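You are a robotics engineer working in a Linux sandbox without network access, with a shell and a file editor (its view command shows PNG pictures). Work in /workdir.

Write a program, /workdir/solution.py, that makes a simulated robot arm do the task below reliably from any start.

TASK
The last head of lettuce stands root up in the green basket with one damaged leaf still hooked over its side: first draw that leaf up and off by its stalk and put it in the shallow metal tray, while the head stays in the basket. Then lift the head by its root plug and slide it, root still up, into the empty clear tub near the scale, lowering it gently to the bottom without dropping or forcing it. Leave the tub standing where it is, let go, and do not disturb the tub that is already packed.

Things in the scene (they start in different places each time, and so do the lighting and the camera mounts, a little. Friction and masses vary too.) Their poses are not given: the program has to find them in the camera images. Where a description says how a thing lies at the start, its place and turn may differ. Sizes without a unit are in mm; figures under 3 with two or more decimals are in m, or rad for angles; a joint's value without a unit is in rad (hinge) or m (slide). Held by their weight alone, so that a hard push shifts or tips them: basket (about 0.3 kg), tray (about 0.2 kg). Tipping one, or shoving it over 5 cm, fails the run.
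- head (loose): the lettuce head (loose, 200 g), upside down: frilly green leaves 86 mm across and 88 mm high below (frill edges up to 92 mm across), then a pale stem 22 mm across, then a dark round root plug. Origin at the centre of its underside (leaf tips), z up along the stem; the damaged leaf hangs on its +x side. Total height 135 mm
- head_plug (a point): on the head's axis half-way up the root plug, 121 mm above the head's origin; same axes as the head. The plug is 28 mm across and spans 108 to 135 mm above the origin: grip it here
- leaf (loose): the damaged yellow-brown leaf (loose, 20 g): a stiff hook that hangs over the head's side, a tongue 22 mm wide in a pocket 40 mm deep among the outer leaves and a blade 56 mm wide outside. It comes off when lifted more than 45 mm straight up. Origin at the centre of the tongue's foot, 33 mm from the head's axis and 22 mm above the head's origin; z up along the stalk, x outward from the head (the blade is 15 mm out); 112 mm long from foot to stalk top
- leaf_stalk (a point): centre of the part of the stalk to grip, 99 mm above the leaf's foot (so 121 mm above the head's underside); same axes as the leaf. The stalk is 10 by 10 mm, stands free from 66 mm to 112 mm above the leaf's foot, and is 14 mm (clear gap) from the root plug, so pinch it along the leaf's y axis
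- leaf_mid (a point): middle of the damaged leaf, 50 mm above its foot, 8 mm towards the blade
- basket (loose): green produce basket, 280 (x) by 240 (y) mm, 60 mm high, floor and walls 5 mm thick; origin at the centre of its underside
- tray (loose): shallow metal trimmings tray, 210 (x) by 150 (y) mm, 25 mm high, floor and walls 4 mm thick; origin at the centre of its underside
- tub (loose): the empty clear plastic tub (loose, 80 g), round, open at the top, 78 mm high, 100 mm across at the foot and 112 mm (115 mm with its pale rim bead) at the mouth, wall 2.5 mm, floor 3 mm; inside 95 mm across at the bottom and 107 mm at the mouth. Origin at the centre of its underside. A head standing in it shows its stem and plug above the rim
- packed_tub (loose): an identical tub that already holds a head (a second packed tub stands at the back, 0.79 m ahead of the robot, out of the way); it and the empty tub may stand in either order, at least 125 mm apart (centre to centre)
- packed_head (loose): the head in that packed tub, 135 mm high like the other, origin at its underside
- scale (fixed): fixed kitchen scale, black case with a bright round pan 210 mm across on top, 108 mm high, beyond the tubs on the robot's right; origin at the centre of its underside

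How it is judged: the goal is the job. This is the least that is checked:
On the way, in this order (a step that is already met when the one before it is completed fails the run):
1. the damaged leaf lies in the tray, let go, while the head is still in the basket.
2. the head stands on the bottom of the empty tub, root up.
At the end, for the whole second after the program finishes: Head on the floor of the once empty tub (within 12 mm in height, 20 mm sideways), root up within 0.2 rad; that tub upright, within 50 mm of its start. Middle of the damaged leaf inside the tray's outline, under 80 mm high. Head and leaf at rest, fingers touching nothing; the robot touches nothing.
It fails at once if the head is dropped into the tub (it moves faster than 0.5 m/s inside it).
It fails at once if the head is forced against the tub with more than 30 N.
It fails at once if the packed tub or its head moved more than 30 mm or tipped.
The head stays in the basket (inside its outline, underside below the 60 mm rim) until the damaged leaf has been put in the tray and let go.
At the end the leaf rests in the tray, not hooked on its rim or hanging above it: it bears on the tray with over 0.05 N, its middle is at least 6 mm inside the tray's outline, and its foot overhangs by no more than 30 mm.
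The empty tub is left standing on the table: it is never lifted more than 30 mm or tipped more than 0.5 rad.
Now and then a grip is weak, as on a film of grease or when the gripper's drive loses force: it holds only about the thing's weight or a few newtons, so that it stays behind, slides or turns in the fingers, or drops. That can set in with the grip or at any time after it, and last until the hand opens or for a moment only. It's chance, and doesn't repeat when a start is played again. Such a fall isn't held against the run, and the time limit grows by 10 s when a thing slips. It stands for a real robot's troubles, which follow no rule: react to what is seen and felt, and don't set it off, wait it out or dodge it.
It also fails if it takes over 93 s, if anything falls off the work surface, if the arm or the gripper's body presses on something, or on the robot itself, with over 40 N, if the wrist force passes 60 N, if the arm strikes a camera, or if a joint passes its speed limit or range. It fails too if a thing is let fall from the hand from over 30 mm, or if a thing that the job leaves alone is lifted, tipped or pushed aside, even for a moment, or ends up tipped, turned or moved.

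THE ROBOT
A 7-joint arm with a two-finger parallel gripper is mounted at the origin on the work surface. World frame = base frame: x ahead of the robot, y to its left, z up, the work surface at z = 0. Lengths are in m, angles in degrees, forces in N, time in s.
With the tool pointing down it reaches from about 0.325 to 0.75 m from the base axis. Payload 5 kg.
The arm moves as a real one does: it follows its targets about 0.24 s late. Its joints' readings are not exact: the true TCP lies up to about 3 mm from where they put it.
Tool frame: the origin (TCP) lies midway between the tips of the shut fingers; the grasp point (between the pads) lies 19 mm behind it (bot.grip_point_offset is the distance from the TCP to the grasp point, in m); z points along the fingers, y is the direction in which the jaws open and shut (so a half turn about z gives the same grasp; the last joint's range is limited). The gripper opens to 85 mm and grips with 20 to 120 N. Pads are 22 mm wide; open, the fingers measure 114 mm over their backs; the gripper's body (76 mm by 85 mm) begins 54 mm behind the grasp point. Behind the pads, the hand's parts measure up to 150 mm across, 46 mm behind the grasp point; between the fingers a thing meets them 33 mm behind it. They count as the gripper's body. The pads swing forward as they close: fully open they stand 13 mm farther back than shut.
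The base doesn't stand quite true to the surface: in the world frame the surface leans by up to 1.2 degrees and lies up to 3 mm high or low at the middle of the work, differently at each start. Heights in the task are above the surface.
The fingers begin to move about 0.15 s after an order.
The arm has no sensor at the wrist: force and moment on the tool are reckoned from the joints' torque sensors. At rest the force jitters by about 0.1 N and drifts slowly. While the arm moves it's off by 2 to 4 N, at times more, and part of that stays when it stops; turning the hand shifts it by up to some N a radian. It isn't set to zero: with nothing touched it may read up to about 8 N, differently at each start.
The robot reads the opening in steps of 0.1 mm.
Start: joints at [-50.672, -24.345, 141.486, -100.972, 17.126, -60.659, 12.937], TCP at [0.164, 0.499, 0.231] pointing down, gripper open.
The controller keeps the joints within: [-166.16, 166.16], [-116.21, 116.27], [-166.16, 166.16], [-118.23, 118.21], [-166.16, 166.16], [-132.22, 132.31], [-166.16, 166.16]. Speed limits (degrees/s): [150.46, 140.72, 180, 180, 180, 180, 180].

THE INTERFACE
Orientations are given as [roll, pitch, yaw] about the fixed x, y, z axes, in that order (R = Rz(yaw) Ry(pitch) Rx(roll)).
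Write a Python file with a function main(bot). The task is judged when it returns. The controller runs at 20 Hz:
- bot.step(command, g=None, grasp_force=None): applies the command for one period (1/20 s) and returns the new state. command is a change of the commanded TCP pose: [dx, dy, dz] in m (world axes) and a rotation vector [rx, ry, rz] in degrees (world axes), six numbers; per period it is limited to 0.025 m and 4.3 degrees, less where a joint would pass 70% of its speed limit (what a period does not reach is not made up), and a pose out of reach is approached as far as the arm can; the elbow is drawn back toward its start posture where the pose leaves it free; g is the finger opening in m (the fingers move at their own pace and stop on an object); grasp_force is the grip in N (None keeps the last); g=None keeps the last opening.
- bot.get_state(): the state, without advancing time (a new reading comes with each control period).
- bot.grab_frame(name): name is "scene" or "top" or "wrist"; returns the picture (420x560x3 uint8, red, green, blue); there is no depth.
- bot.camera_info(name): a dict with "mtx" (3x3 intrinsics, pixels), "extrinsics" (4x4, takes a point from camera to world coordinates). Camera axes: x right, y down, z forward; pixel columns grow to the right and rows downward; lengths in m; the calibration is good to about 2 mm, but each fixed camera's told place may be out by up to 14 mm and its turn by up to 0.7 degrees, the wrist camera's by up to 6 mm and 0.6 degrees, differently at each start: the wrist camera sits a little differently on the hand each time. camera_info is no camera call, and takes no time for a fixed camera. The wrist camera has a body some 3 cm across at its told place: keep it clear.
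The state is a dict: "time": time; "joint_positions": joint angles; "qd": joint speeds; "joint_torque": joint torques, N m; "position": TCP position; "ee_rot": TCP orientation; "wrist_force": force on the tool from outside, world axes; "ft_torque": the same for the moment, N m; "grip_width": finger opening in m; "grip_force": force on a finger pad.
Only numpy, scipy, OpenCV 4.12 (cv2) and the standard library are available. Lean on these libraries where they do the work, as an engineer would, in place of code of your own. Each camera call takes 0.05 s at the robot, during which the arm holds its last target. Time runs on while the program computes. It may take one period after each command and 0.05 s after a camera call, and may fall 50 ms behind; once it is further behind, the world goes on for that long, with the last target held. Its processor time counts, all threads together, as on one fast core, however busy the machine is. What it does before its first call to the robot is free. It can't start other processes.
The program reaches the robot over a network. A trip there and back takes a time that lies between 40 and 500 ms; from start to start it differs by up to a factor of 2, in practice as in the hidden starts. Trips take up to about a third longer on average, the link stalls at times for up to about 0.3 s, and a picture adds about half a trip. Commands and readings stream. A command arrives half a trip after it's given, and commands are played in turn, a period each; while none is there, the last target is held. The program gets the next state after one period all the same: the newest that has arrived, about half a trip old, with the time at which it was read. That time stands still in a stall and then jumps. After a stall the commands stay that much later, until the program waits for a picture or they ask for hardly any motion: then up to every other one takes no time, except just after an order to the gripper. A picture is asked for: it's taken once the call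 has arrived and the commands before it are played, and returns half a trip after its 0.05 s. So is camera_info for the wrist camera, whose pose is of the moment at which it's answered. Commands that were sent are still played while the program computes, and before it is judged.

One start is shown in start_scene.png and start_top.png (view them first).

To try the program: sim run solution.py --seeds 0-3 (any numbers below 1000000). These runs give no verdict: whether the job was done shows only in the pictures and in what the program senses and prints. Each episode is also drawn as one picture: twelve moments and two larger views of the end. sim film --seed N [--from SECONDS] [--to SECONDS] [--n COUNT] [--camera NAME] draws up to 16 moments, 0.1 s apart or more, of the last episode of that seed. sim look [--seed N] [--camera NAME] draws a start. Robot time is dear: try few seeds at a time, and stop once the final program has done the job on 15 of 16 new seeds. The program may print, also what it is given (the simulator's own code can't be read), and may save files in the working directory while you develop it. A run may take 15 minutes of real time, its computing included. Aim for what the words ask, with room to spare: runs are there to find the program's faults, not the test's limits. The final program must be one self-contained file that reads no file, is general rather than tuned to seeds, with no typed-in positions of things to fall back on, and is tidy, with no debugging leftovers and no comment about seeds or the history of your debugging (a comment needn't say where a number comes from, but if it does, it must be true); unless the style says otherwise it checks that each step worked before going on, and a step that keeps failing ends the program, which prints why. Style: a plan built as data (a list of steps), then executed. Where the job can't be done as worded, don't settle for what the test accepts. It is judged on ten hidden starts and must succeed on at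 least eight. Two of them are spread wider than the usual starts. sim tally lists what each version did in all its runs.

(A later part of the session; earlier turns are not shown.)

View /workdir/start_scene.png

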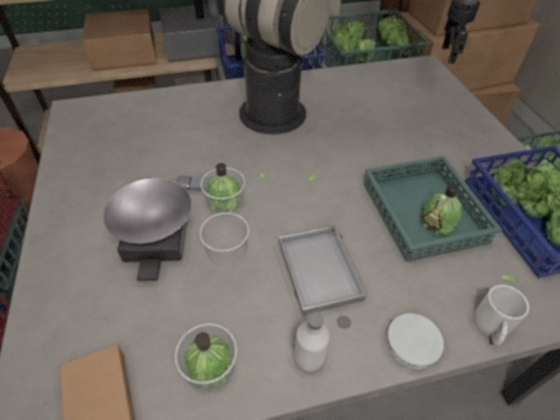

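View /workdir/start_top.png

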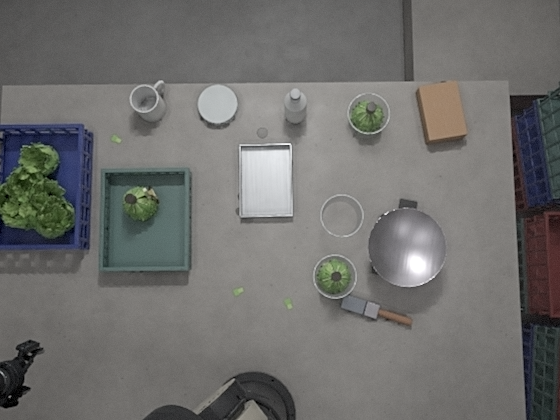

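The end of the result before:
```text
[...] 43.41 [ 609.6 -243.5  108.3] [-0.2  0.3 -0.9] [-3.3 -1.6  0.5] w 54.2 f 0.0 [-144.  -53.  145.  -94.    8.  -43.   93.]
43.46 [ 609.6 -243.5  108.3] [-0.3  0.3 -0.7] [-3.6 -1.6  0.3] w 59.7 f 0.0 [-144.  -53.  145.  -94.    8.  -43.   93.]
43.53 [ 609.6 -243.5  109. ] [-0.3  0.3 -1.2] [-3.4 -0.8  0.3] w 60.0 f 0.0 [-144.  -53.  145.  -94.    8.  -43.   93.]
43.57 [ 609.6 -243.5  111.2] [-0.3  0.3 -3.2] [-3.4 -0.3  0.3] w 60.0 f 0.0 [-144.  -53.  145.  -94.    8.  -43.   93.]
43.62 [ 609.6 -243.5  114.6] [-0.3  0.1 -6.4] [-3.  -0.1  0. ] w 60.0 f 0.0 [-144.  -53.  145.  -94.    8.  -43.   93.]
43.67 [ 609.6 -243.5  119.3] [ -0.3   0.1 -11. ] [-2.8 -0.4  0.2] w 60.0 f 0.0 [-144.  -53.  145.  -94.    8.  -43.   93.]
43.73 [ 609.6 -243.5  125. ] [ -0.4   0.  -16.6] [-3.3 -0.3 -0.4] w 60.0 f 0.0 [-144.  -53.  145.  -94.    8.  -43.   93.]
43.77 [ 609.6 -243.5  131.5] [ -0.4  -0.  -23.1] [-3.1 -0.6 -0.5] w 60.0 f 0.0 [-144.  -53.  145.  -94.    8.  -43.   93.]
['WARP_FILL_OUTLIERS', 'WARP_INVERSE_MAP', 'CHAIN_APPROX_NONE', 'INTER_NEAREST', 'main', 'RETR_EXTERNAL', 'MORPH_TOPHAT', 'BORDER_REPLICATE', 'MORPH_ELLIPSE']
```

```bash
cd /workdir && sim run solution.py --seeds 100-103
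```

```text
seed 100: ran (60.45 s, 0.08 s of it while the program computed)
  peaks (forces smoothed over 0.04 s; joint_speed as a share of its limit): {'wrist_N': 15.79, 'joint_speed': 0.47}
  printed:
      0.7 s  survey the table: done
      8.6 s  measure the head and the stalk: done
     13.2 s  grip the stalk: done
     14.6 s  draw the leaf up: done
     24.7 s  lay the leaf in the tray: done
     27.0 s  check the leaf: done
     29.3 s  measure the tub: done
     35.9 s  grip the plug: done
     37.0 s  lift the head: done
     41.0 s  carry the head to the tub: done
     58.0 s  lower the head and let go: done
     59.0 s  check the head: done
    The leaf lies in the tray and the head stands in the tub.
seed 101: ran (49.67 s, 0.08 s of it while the program computed)
  peaks (forces smoothed over 0.04 s; joint_speed as a share of its limit): {'wrist_N': 7.01, 'joint_speed': 0.36}
  printed:
      0.4 s  survey the table: done
      7.5 s  measure the head and the stalk: done
     10.9 s  grip the stalk: done
     12.3 s  draw the leaf up: done
     20.7 s  lay the leaf in the tray: done
     22.7 s  check the leaf: done
     24.9 s  measure the tub: done
     31.3 s  grip the plug: done
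     32.4 s  lift the head: done
     36.5 s  carry the head to the tub: done
     47.5 s  lower the head and let go: done
     48.3 s  check the head: done
    The leaf lies in the tray and the head stands in the tub.
seed 102: ran (48.93 s, 0.1 s of it while the program computed)
  peaks (forces smoothed over 0.04 s; joint_speed as a share of its limit): {'wrist_N': 14.24, 'joint_speed': 0.47}
  printed:
      0.3 s  survey the table: done
      7.3 s  measure the head and the stalk: done
     10.6 s  grip the stalk: done
     12.0 s  draw the leaf up: done
     20.6 s  lay the leaf in the tray: done
     22.6 s  check the leaf: done
     24.3 s  measure the tub: done
     29.5 s  grip the plug: done
     30.5 s  lift the head: done
     33.4 s  carry the head to the tub: done
     46.9 s  lower the head and let go: done
     47.5 s  check the head: done
    The leaf lies in the tray and the head stands in the tub.
seed 103: ran (57.97 s, 0.08 s of it while the program computed)
  peaks (forces smoothed over 0.04 s; joint_speed as a share of its limit): {'wrist_N': 9.39, 'joint_speed': 0.38}
  printed:
      0.6 s  survey the table: done
      8.6 s  measure the head and the stalk: done
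     12.9 s  grip the stalk: done
     14.3 s  draw the leaf up: done
     24.0 s  lay the leaf in the tray: done
     26.6 s  check the leaf: done
     28.7 s  measure the tub: done
     34.4 s  grip the plug: done
     35.5 s  lift the head: done
     38.8 s  carry the head to the tub: done
     55.6 s  lower the head and let go: done
     56.5 s  check the head: done
    The leaf lies in the tray and the head stands in the tub.
seed 100 drawn, picture: /workdir/pics/film_41_100.png
seed 101 drawn, picture: /workdir/pics/film_41_101.png
seed 102 drawn, picture: /workdir/pics/film_41_102.png
seed 103 drawn, picture: /workdir/pics/film_41_103.png
4 run
```

```bash
cd /workdir && cat > ends.py <<'E'
import sys,glob,cv2,numpy as np,os
im=[]
for s in sys.argv[1:]:
    f=max(glob.glob(f'pics/film_*_{s}.png'),key=os.path.getmtime); a=cv2.imread(f)
    a=np.hstack([a[675:],cv2.resize(a[450:675,900:],(600,450))])
    im.append(cv2.putText(a,s,(10,60),0,1.2,(0,0,255),3))
cv2.imwrite('m.png',cv2.resize(np.vstack(im),None,fx=.85,fy=.85,interpolation=cv2.INTER_AREA))
E
python ends.py 100 101 102 103
```

View /workdir/m.png

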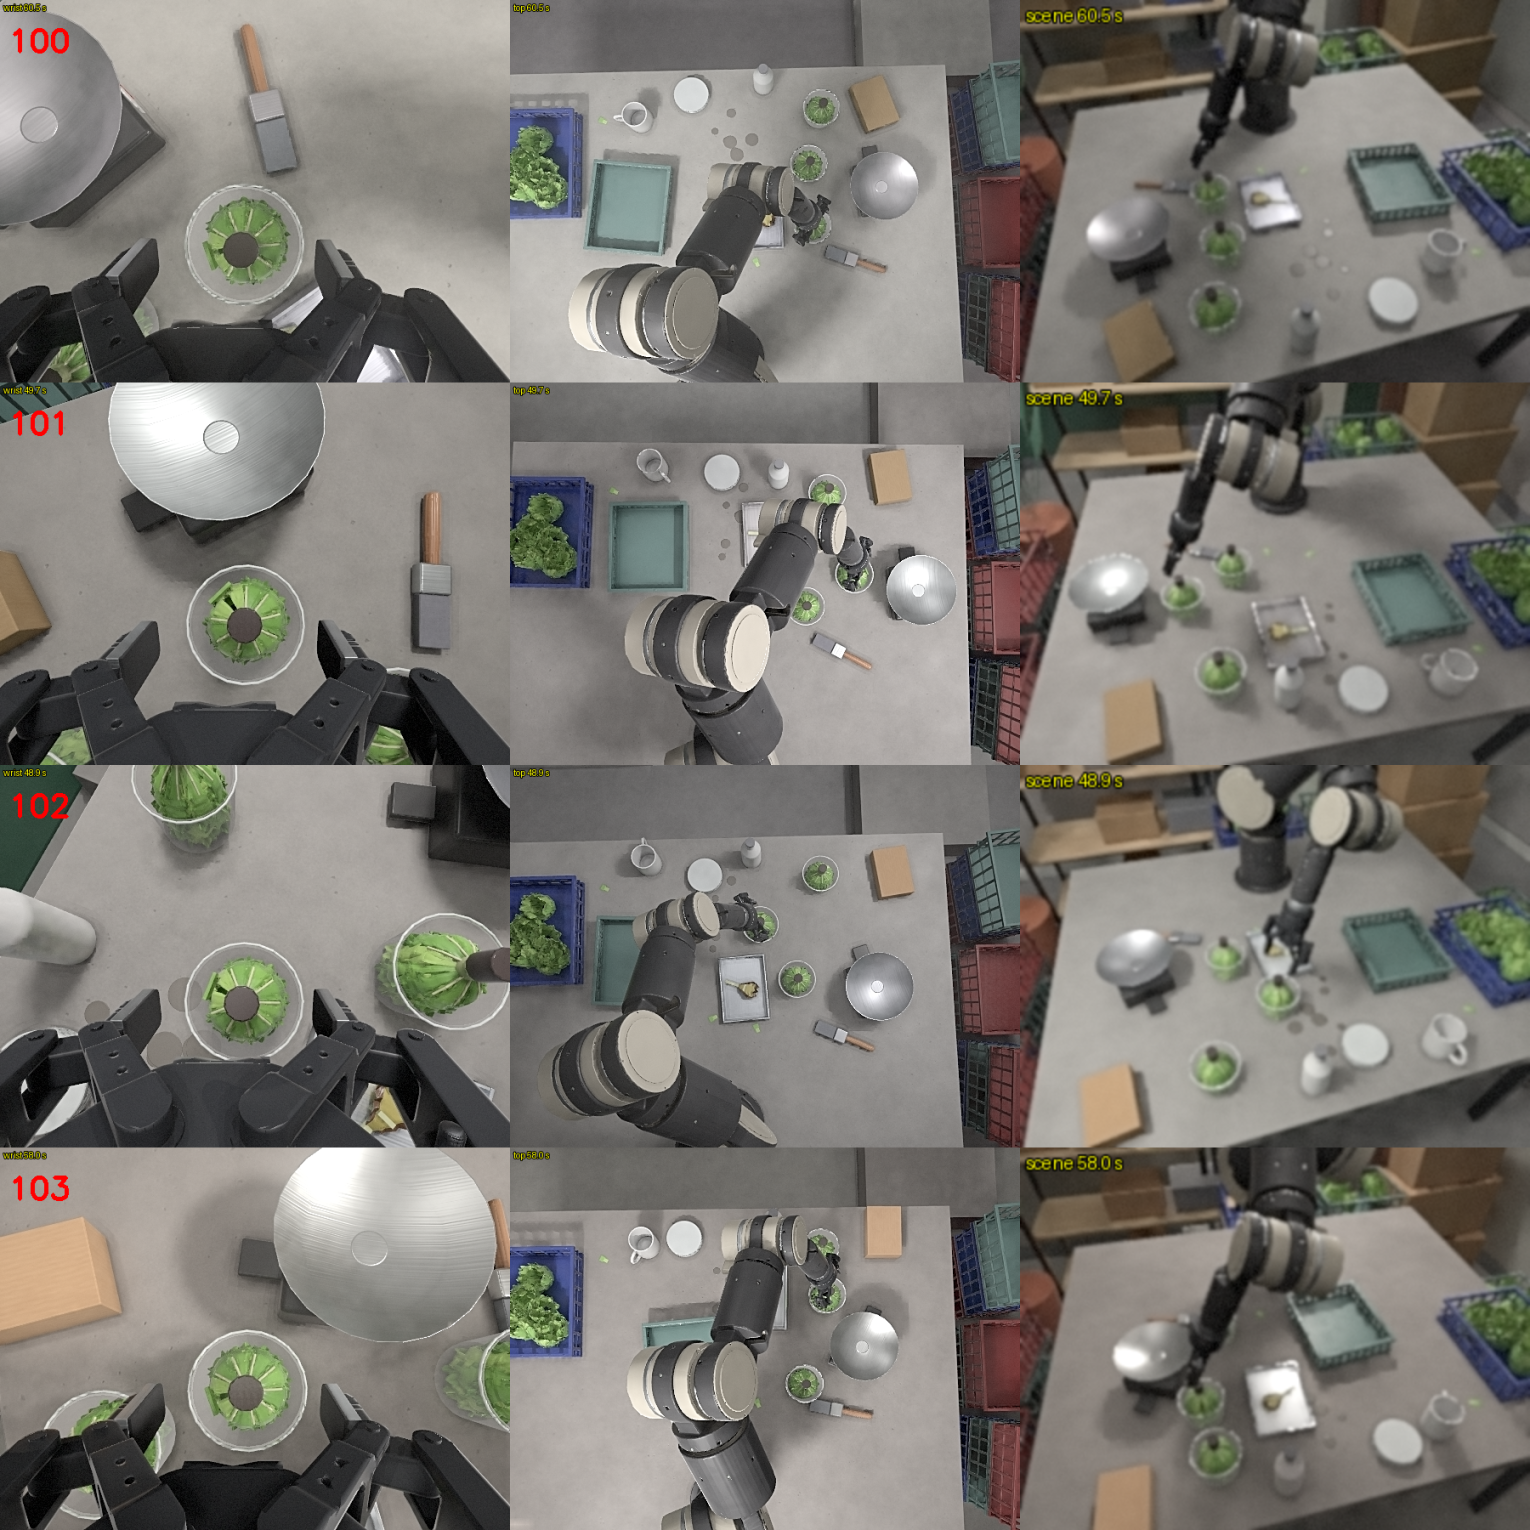

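```bash
cd /workdir && sim run solution.py --seeds 104-107 | grep -v -E '(survey|measure|draw|check the leaf|lift|carry).*: done' ; python ends.py 104 105 106 107; sim tally | tail -2
```

View /workdir/m.png

```text
seed 104: ran (61.31 s, 0.09 s of it while the program computed)
  peaks (forces smoothed over 0.04 s; joint_speed as a share of its limit): {'wrist_N': 9.45, 'joint_speed': 0.44}
  printed:
     10.0 s  grip the stalk: done
     11.1 s  draw the leaf up: failed, it slipped out of the fingers
     19.1 s  look for the leaf: done
     22.3 s  grip the stalk: done
     31.6 s  lay the leaf in the tray: done
     40.5 s  grip the plug: done
     59.2 s  lower the head and let go: done
     59.9 s  check the head: done
    The leaf lies in the tray and the head stands in the tub.
seed 105: ran (61.22 s, 0.09 s of it while the program computed)
  peaks (forces smoothed over 0.04 s; joint_speed as a share of its limit): {'wrist_N': 13.02, 'joint_speed': 0.4}
  printed:
     12.3 s  grip the stalk: done
     23.0 s  lay the leaf in the tray: done
     35.4 s  grip the plug: done
     58.8 s  lower the head and let go: done
     59.8 s  check the head: done
    The leaf lies in the tray and the head stands in the tub.
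seed 106: ran (51.04 s, 0.09 s of it while the program computed)
  peaks (forces smoothed over 0.04 s; joint_speed as a share of its limit): {'wrist_N': 11.64, 'joint_speed': 0.44}
  printed:
     11.9 s  grip the stalk: done
     21.8 s  lay the leaf in the tray: done
     31.7 s  grip the plug: done
     48.8 s  lower the head and let go: done
     49.6 s  check the head: done
    The leaf lies in the tray and the head stands in the tub.
seed 107: ran (60.47 s, 0.08 s of it while the program computed)
  peaks (forces smoothed over 0.04 s; joint_speed as a share of its limit): {'wrist_N': 13.42, 'joint_speed': 0.44}
  printed:
     13.9 s  grip the stalk: done
     25.4 s  lay the leaf in the tray: done
     35.4 s  grip the plug: done
     57.8 s  lower the head and let go: done
     59.0 s  check the head: done
    The leaf lies in the tray and the head stands in the tub.
seed 104 drawn, picture: /workdir/pics/film_45_104.png
seed 105 drawn, picture: /workdir/pics/film_45_105.png
seed 106 drawn, picture: /workdir/pics/film_45_106.png
seed 107 drawn, picture: /workdir/pics/film_45_107.png
4 run
version 12, dev.py: 2 runs, on seeds 21,25; peak wrist force 17 N, highest fall 2 mm, largest shift of a thing to be left alone 0 mm
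version 13, solution.py as it stands: 8 runs, on seeds 100-107; peak wrist force 16 N, highest fall 1 mm, largest shift of a thing to be left alone 0 mm
```

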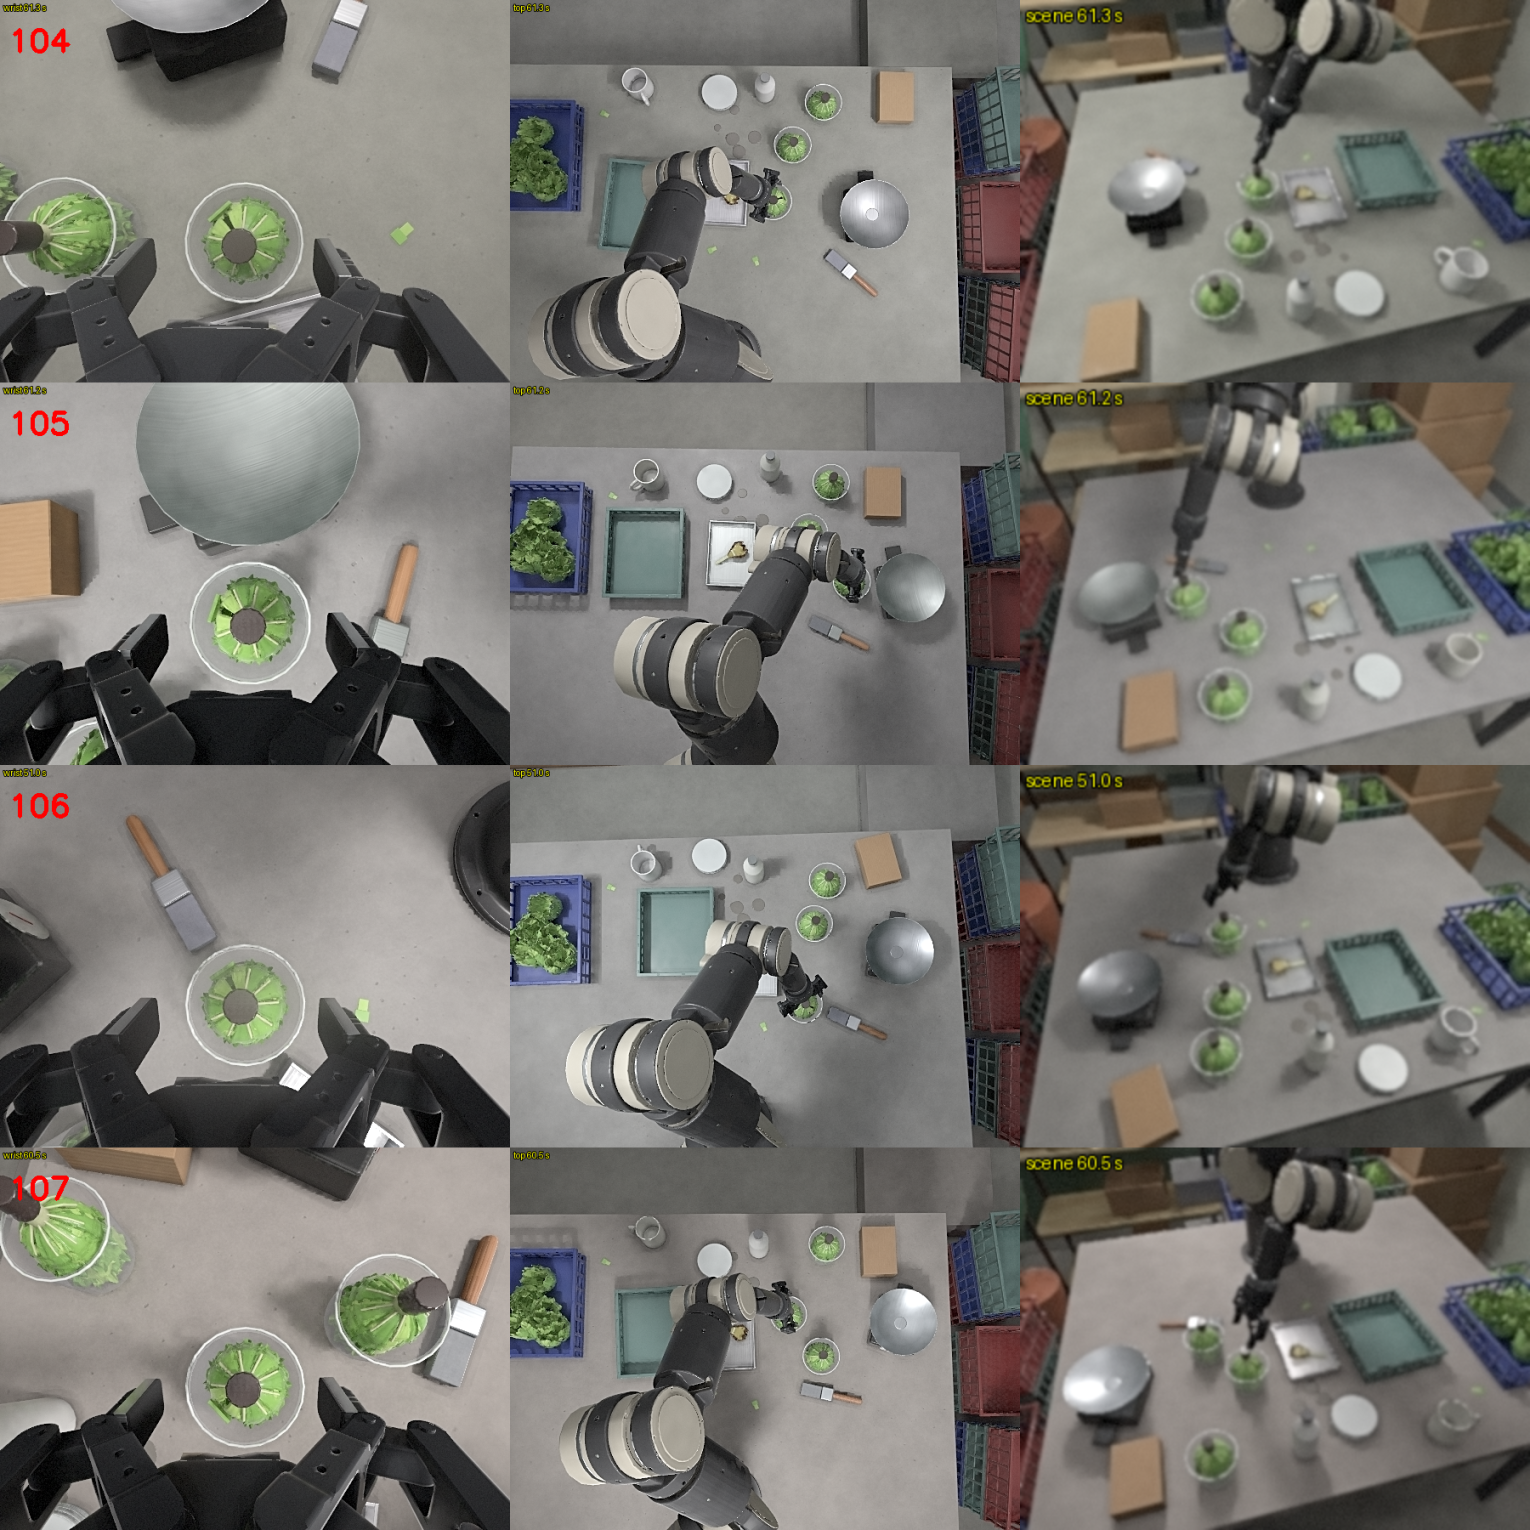

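```bash
cd /workdir && sim run solution.py --seeds 108-111 | grep -v -E '(survey|measure|draw|check the leaf|lift|carry).*: done' ; python ends.py 108 109 110 111; sim tally | tail -1
```

View /workdir/m.png

```text
seed 108: ran (65.61 s, 0.1 s of it while the program computed)
  peaks (forces smoothed over 0.04 s; joint_speed as a share of its limit): {'wrist_N': 11.21, 'joint_speed': 0.46}
  printed:
     13.9 s  grip the stalk: done
     25.5 s  lay the leaf in the tray: done
     37.3 s  grip the plug: done
     63.1 s  lower the head and let go: done
     64.2 s  check the head: done
    The leaf lies in the tray and the head stands in the tub.
seed 109: ran (51.95 s, 0.09 s of it while the program computed)
  peaks (forces smoothed over 0.04 s; joint_speed as a share of its limit): {'wrist_N': 15.16, 'joint_speed': 0.45}
  printed:
     12.9 s  grip the stalk: done
     23.5 s  lay the leaf in the tray: done
     33.3 s  grip the plug: done
     49.5 s  lower the head and let go: done
     50.5 s  check the head: done
    The leaf lies in the tray and the head stands in the tub.
seed 110: ran (51.52 s, 0.09 s of it while the program computed)
  peaks (forces smoothed over 0.04 s; joint_speed as a share of its limit): {'wrist_N': 8.8, 'joint_speed': 0.42}
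  printed:
     11.6 s  grip the stalk: done
     22.1 s  lay the leaf in the tray: done
     32.7 s  grip the plug: done
     49.3 s  lower the head and let go: done
     50.1 s  check the head: done
    The leaf lies in the tray and the head stands in the tub.
seed 111: ran (69.08 s, 0.09 s of it while the program computed)
  peaks (forces smoothed over 0.04 s; joint_speed as a share of its limit): {'wrist_N': 7.87, 'joint_speed': 0.36}
  printed:
     12.8 s  grip the stalk: done
     24.1 s  lay the leaf in the tray: done
     34.3 s  grip the plug: done
     35.3 s  lift the head: failed, it slipped out of the fingers
     41.5 s  look for the head: done
     45.9 s  grip the plug: done
     66.8 s  lower the head and let go: done
     67.7 s  check the head: done
    The leaf lies in the tray and the head stands in the tub.
seed 108 drawn, picture: /workdir/pics/film_49_108.png
seed 109 drawn, picture: /workdir/pics/film_49_109.png
seed 110 drawn, picture: /workdir/pics/film_49_110.png
seed 111 drawn, picture: /workdir/pics/film_49_111.png
4 run
version 13, solution.py as it stands: 12 runs, on seeds 100-111; peak wrist force 16 N, highest fall 1 mm, largest shift of a thing to be left alone 0 mm
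```

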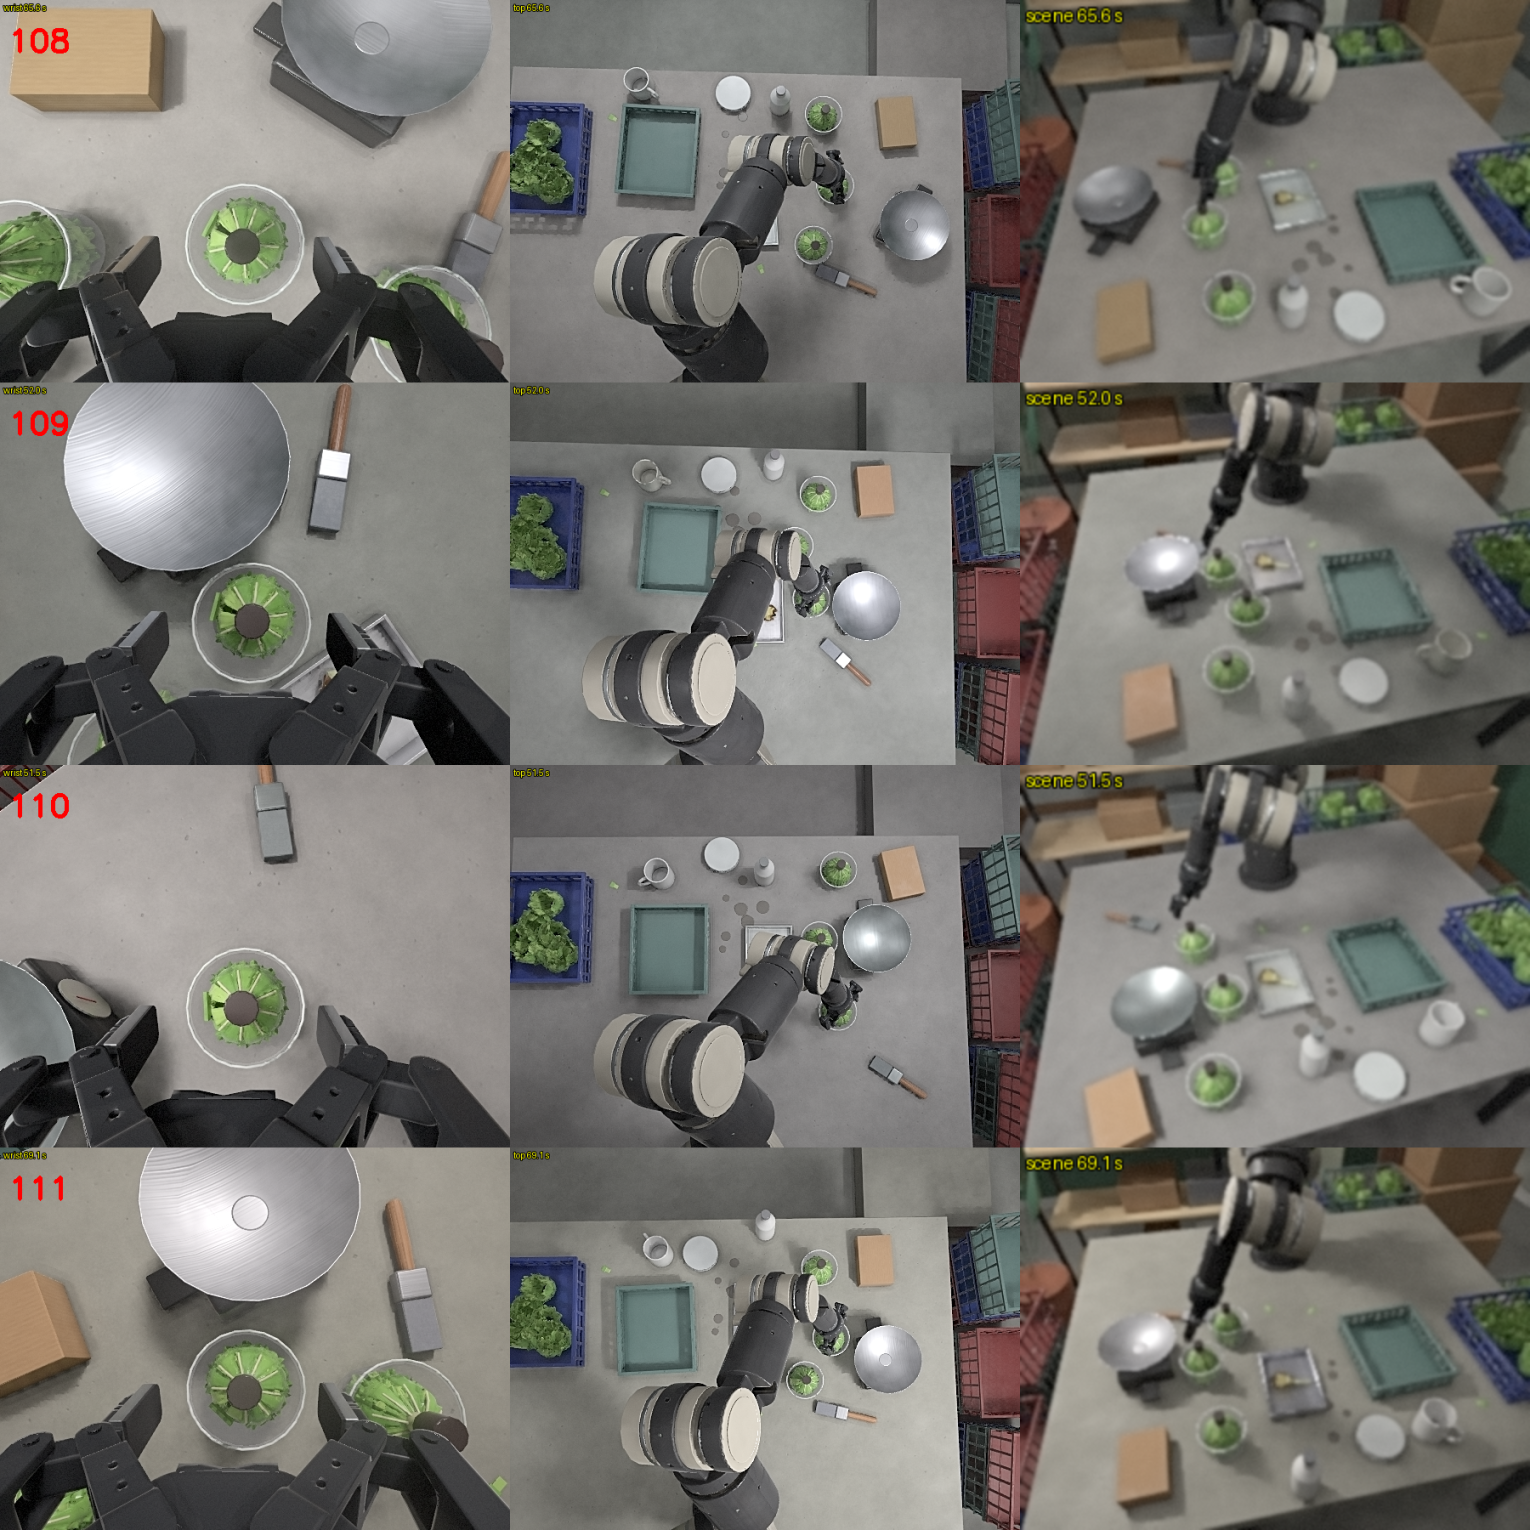

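```bash
cd /workdir && sim run solution.py --seeds 112-115 | grep -v -E '(survey|measure|draw|check the leaf|lift|carry).*: done' ; python ends.py 112 113 114 115; sim tally | tail -1
```

View /workdir/m.png

```text
seed 112: ran (50.63 s, 0.08 s of it while the program computed)
  peaks (forces smoothed over 0.04 s; joint_speed as a share of its limit): {'wrist_N': 7.94, 'joint_speed': 0.37}
  printed:
     10.1 s  grip the stalk: done
     19.6 s  lay the leaf in the tray: done
     29.9 s  grip the plug: done
     48.5 s  lower the head and let go: done
     49.2 s  check the head: done
    The leaf lies in the tray and the head stands in the tub.
seed 113: ran (52.92 s, 0.08 s of it while the program computed)
  peaks (forces smoothed over 0.04 s; joint_speed as a share of its limit): {'wrist_N': 12.08, 'joint_speed': 0.4}
  printed:
     11.2 s  grip the stalk: done
     21.5 s  lay the leaf in the tray: done
     31.8 s  grip the plug: done
     50.5 s  lower the head and let go: done
     51.5 s  check the head: done
    The leaf lies in the tray and the head stands in the tub.
seed 114: ran (55.81 s, 0.08 s of it while the program computed)
  peaks (forces smoothed over 0.04 s; joint_speed as a share of its limit): {'wrist_N': 12.12, 'joint_speed': 0.45}
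  printed:
     12.6 s  grip the stalk: done
     23.5 s  lay the leaf in the tray: done
     34.1 s  grip the plug: done
     53.3 s  lower the head and let go: done
     54.4 s  check the head: done
    The leaf lies in the tray and the head stands in the tub.
seed 115: ran (56.21 s, 0.08 s of it while the program computed)
  peaks (forces smoothed over 0.04 s; joint_speed as a share of its limit): {'wrist_N': 13.46, 'joint_speed': 0.42}
  printed:
     12.5 s  grip the stalk: done
     22.9 s  lay the leaf in the tray: done
     33.7 s  grip the plug: done
     53.7 s  lower the head and let go: done
     54.8 s  check the head: done
    The leaf lies in the tray and the head stands in the tub.
seed 112 drawn, picture: /workdir/pics/film_53_112.png
seed 113 drawn, picture: /workdir/pics/film_53_113.png
seed 114 drawn, picture: /workdir/pics/film_53_114.png
seed 115 drawn, picture: /workdir/pics/film_53_115.png
4 run
version 13, solution.py as it stands: 16 runs, on seeds 100-115; peak wrist force 16 N, highest fall 1 mm, largest shift of a thing to be left alone 0 mm
```

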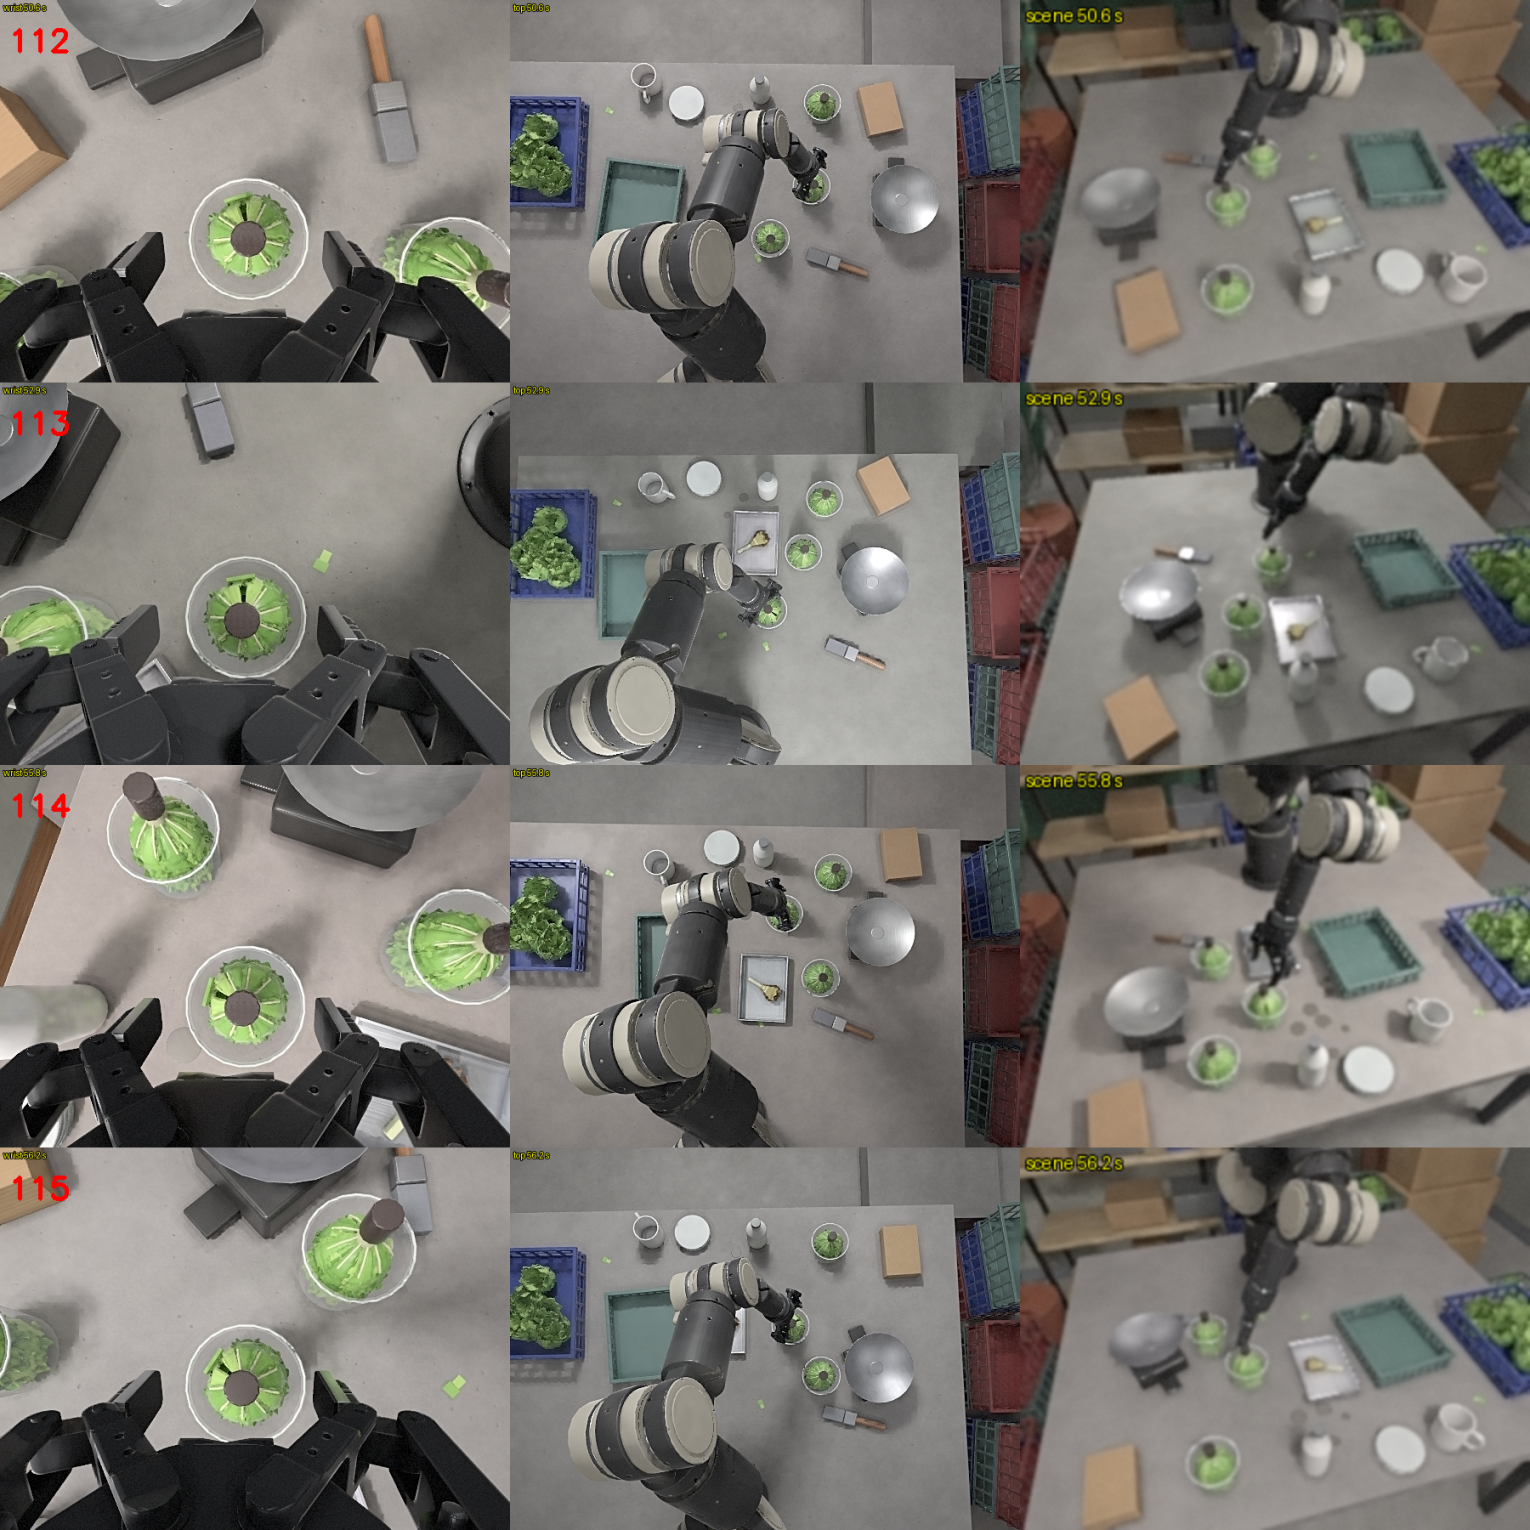

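```bash
cd /workdir && grep -n -i -E 'dbg|seed|debug|pickle|open\(|imwrite|todo' solution.py; grep -n -E 'print\(|^import|^from' solution.py; sim tally | tail -1
```

```text
2:from collections import Counter
3:from dataclasses import dataclass
4:from itertools import combinations, cycle, product
5:from typing import Callable, NamedTuple
7:import cv2
8:import numpy as np
9:from scipy.ndimage import map_coordinates
10:from scipy.optimize import least_squares
11:from scipy.spatial.transform import Rotation
1185:                print(f"{job.arm.time:5.1f} s  {step.name}: done")
1188:            print(f"{job.arm.time:5.1f} s  {step.name}: failed, {reason}")
1191:                print(f"Giving up: '{step.name}' keeps failing ({reason}).")
1196:    print("The leaf lies in the tray and the head stands in the tub.")
version 13, solution.py as it stands: 16 runs, on seeds 100-115; peak wrist force 16 N, highest fall 1 mm, largest shift of a thing to be left alone 0 mm
```

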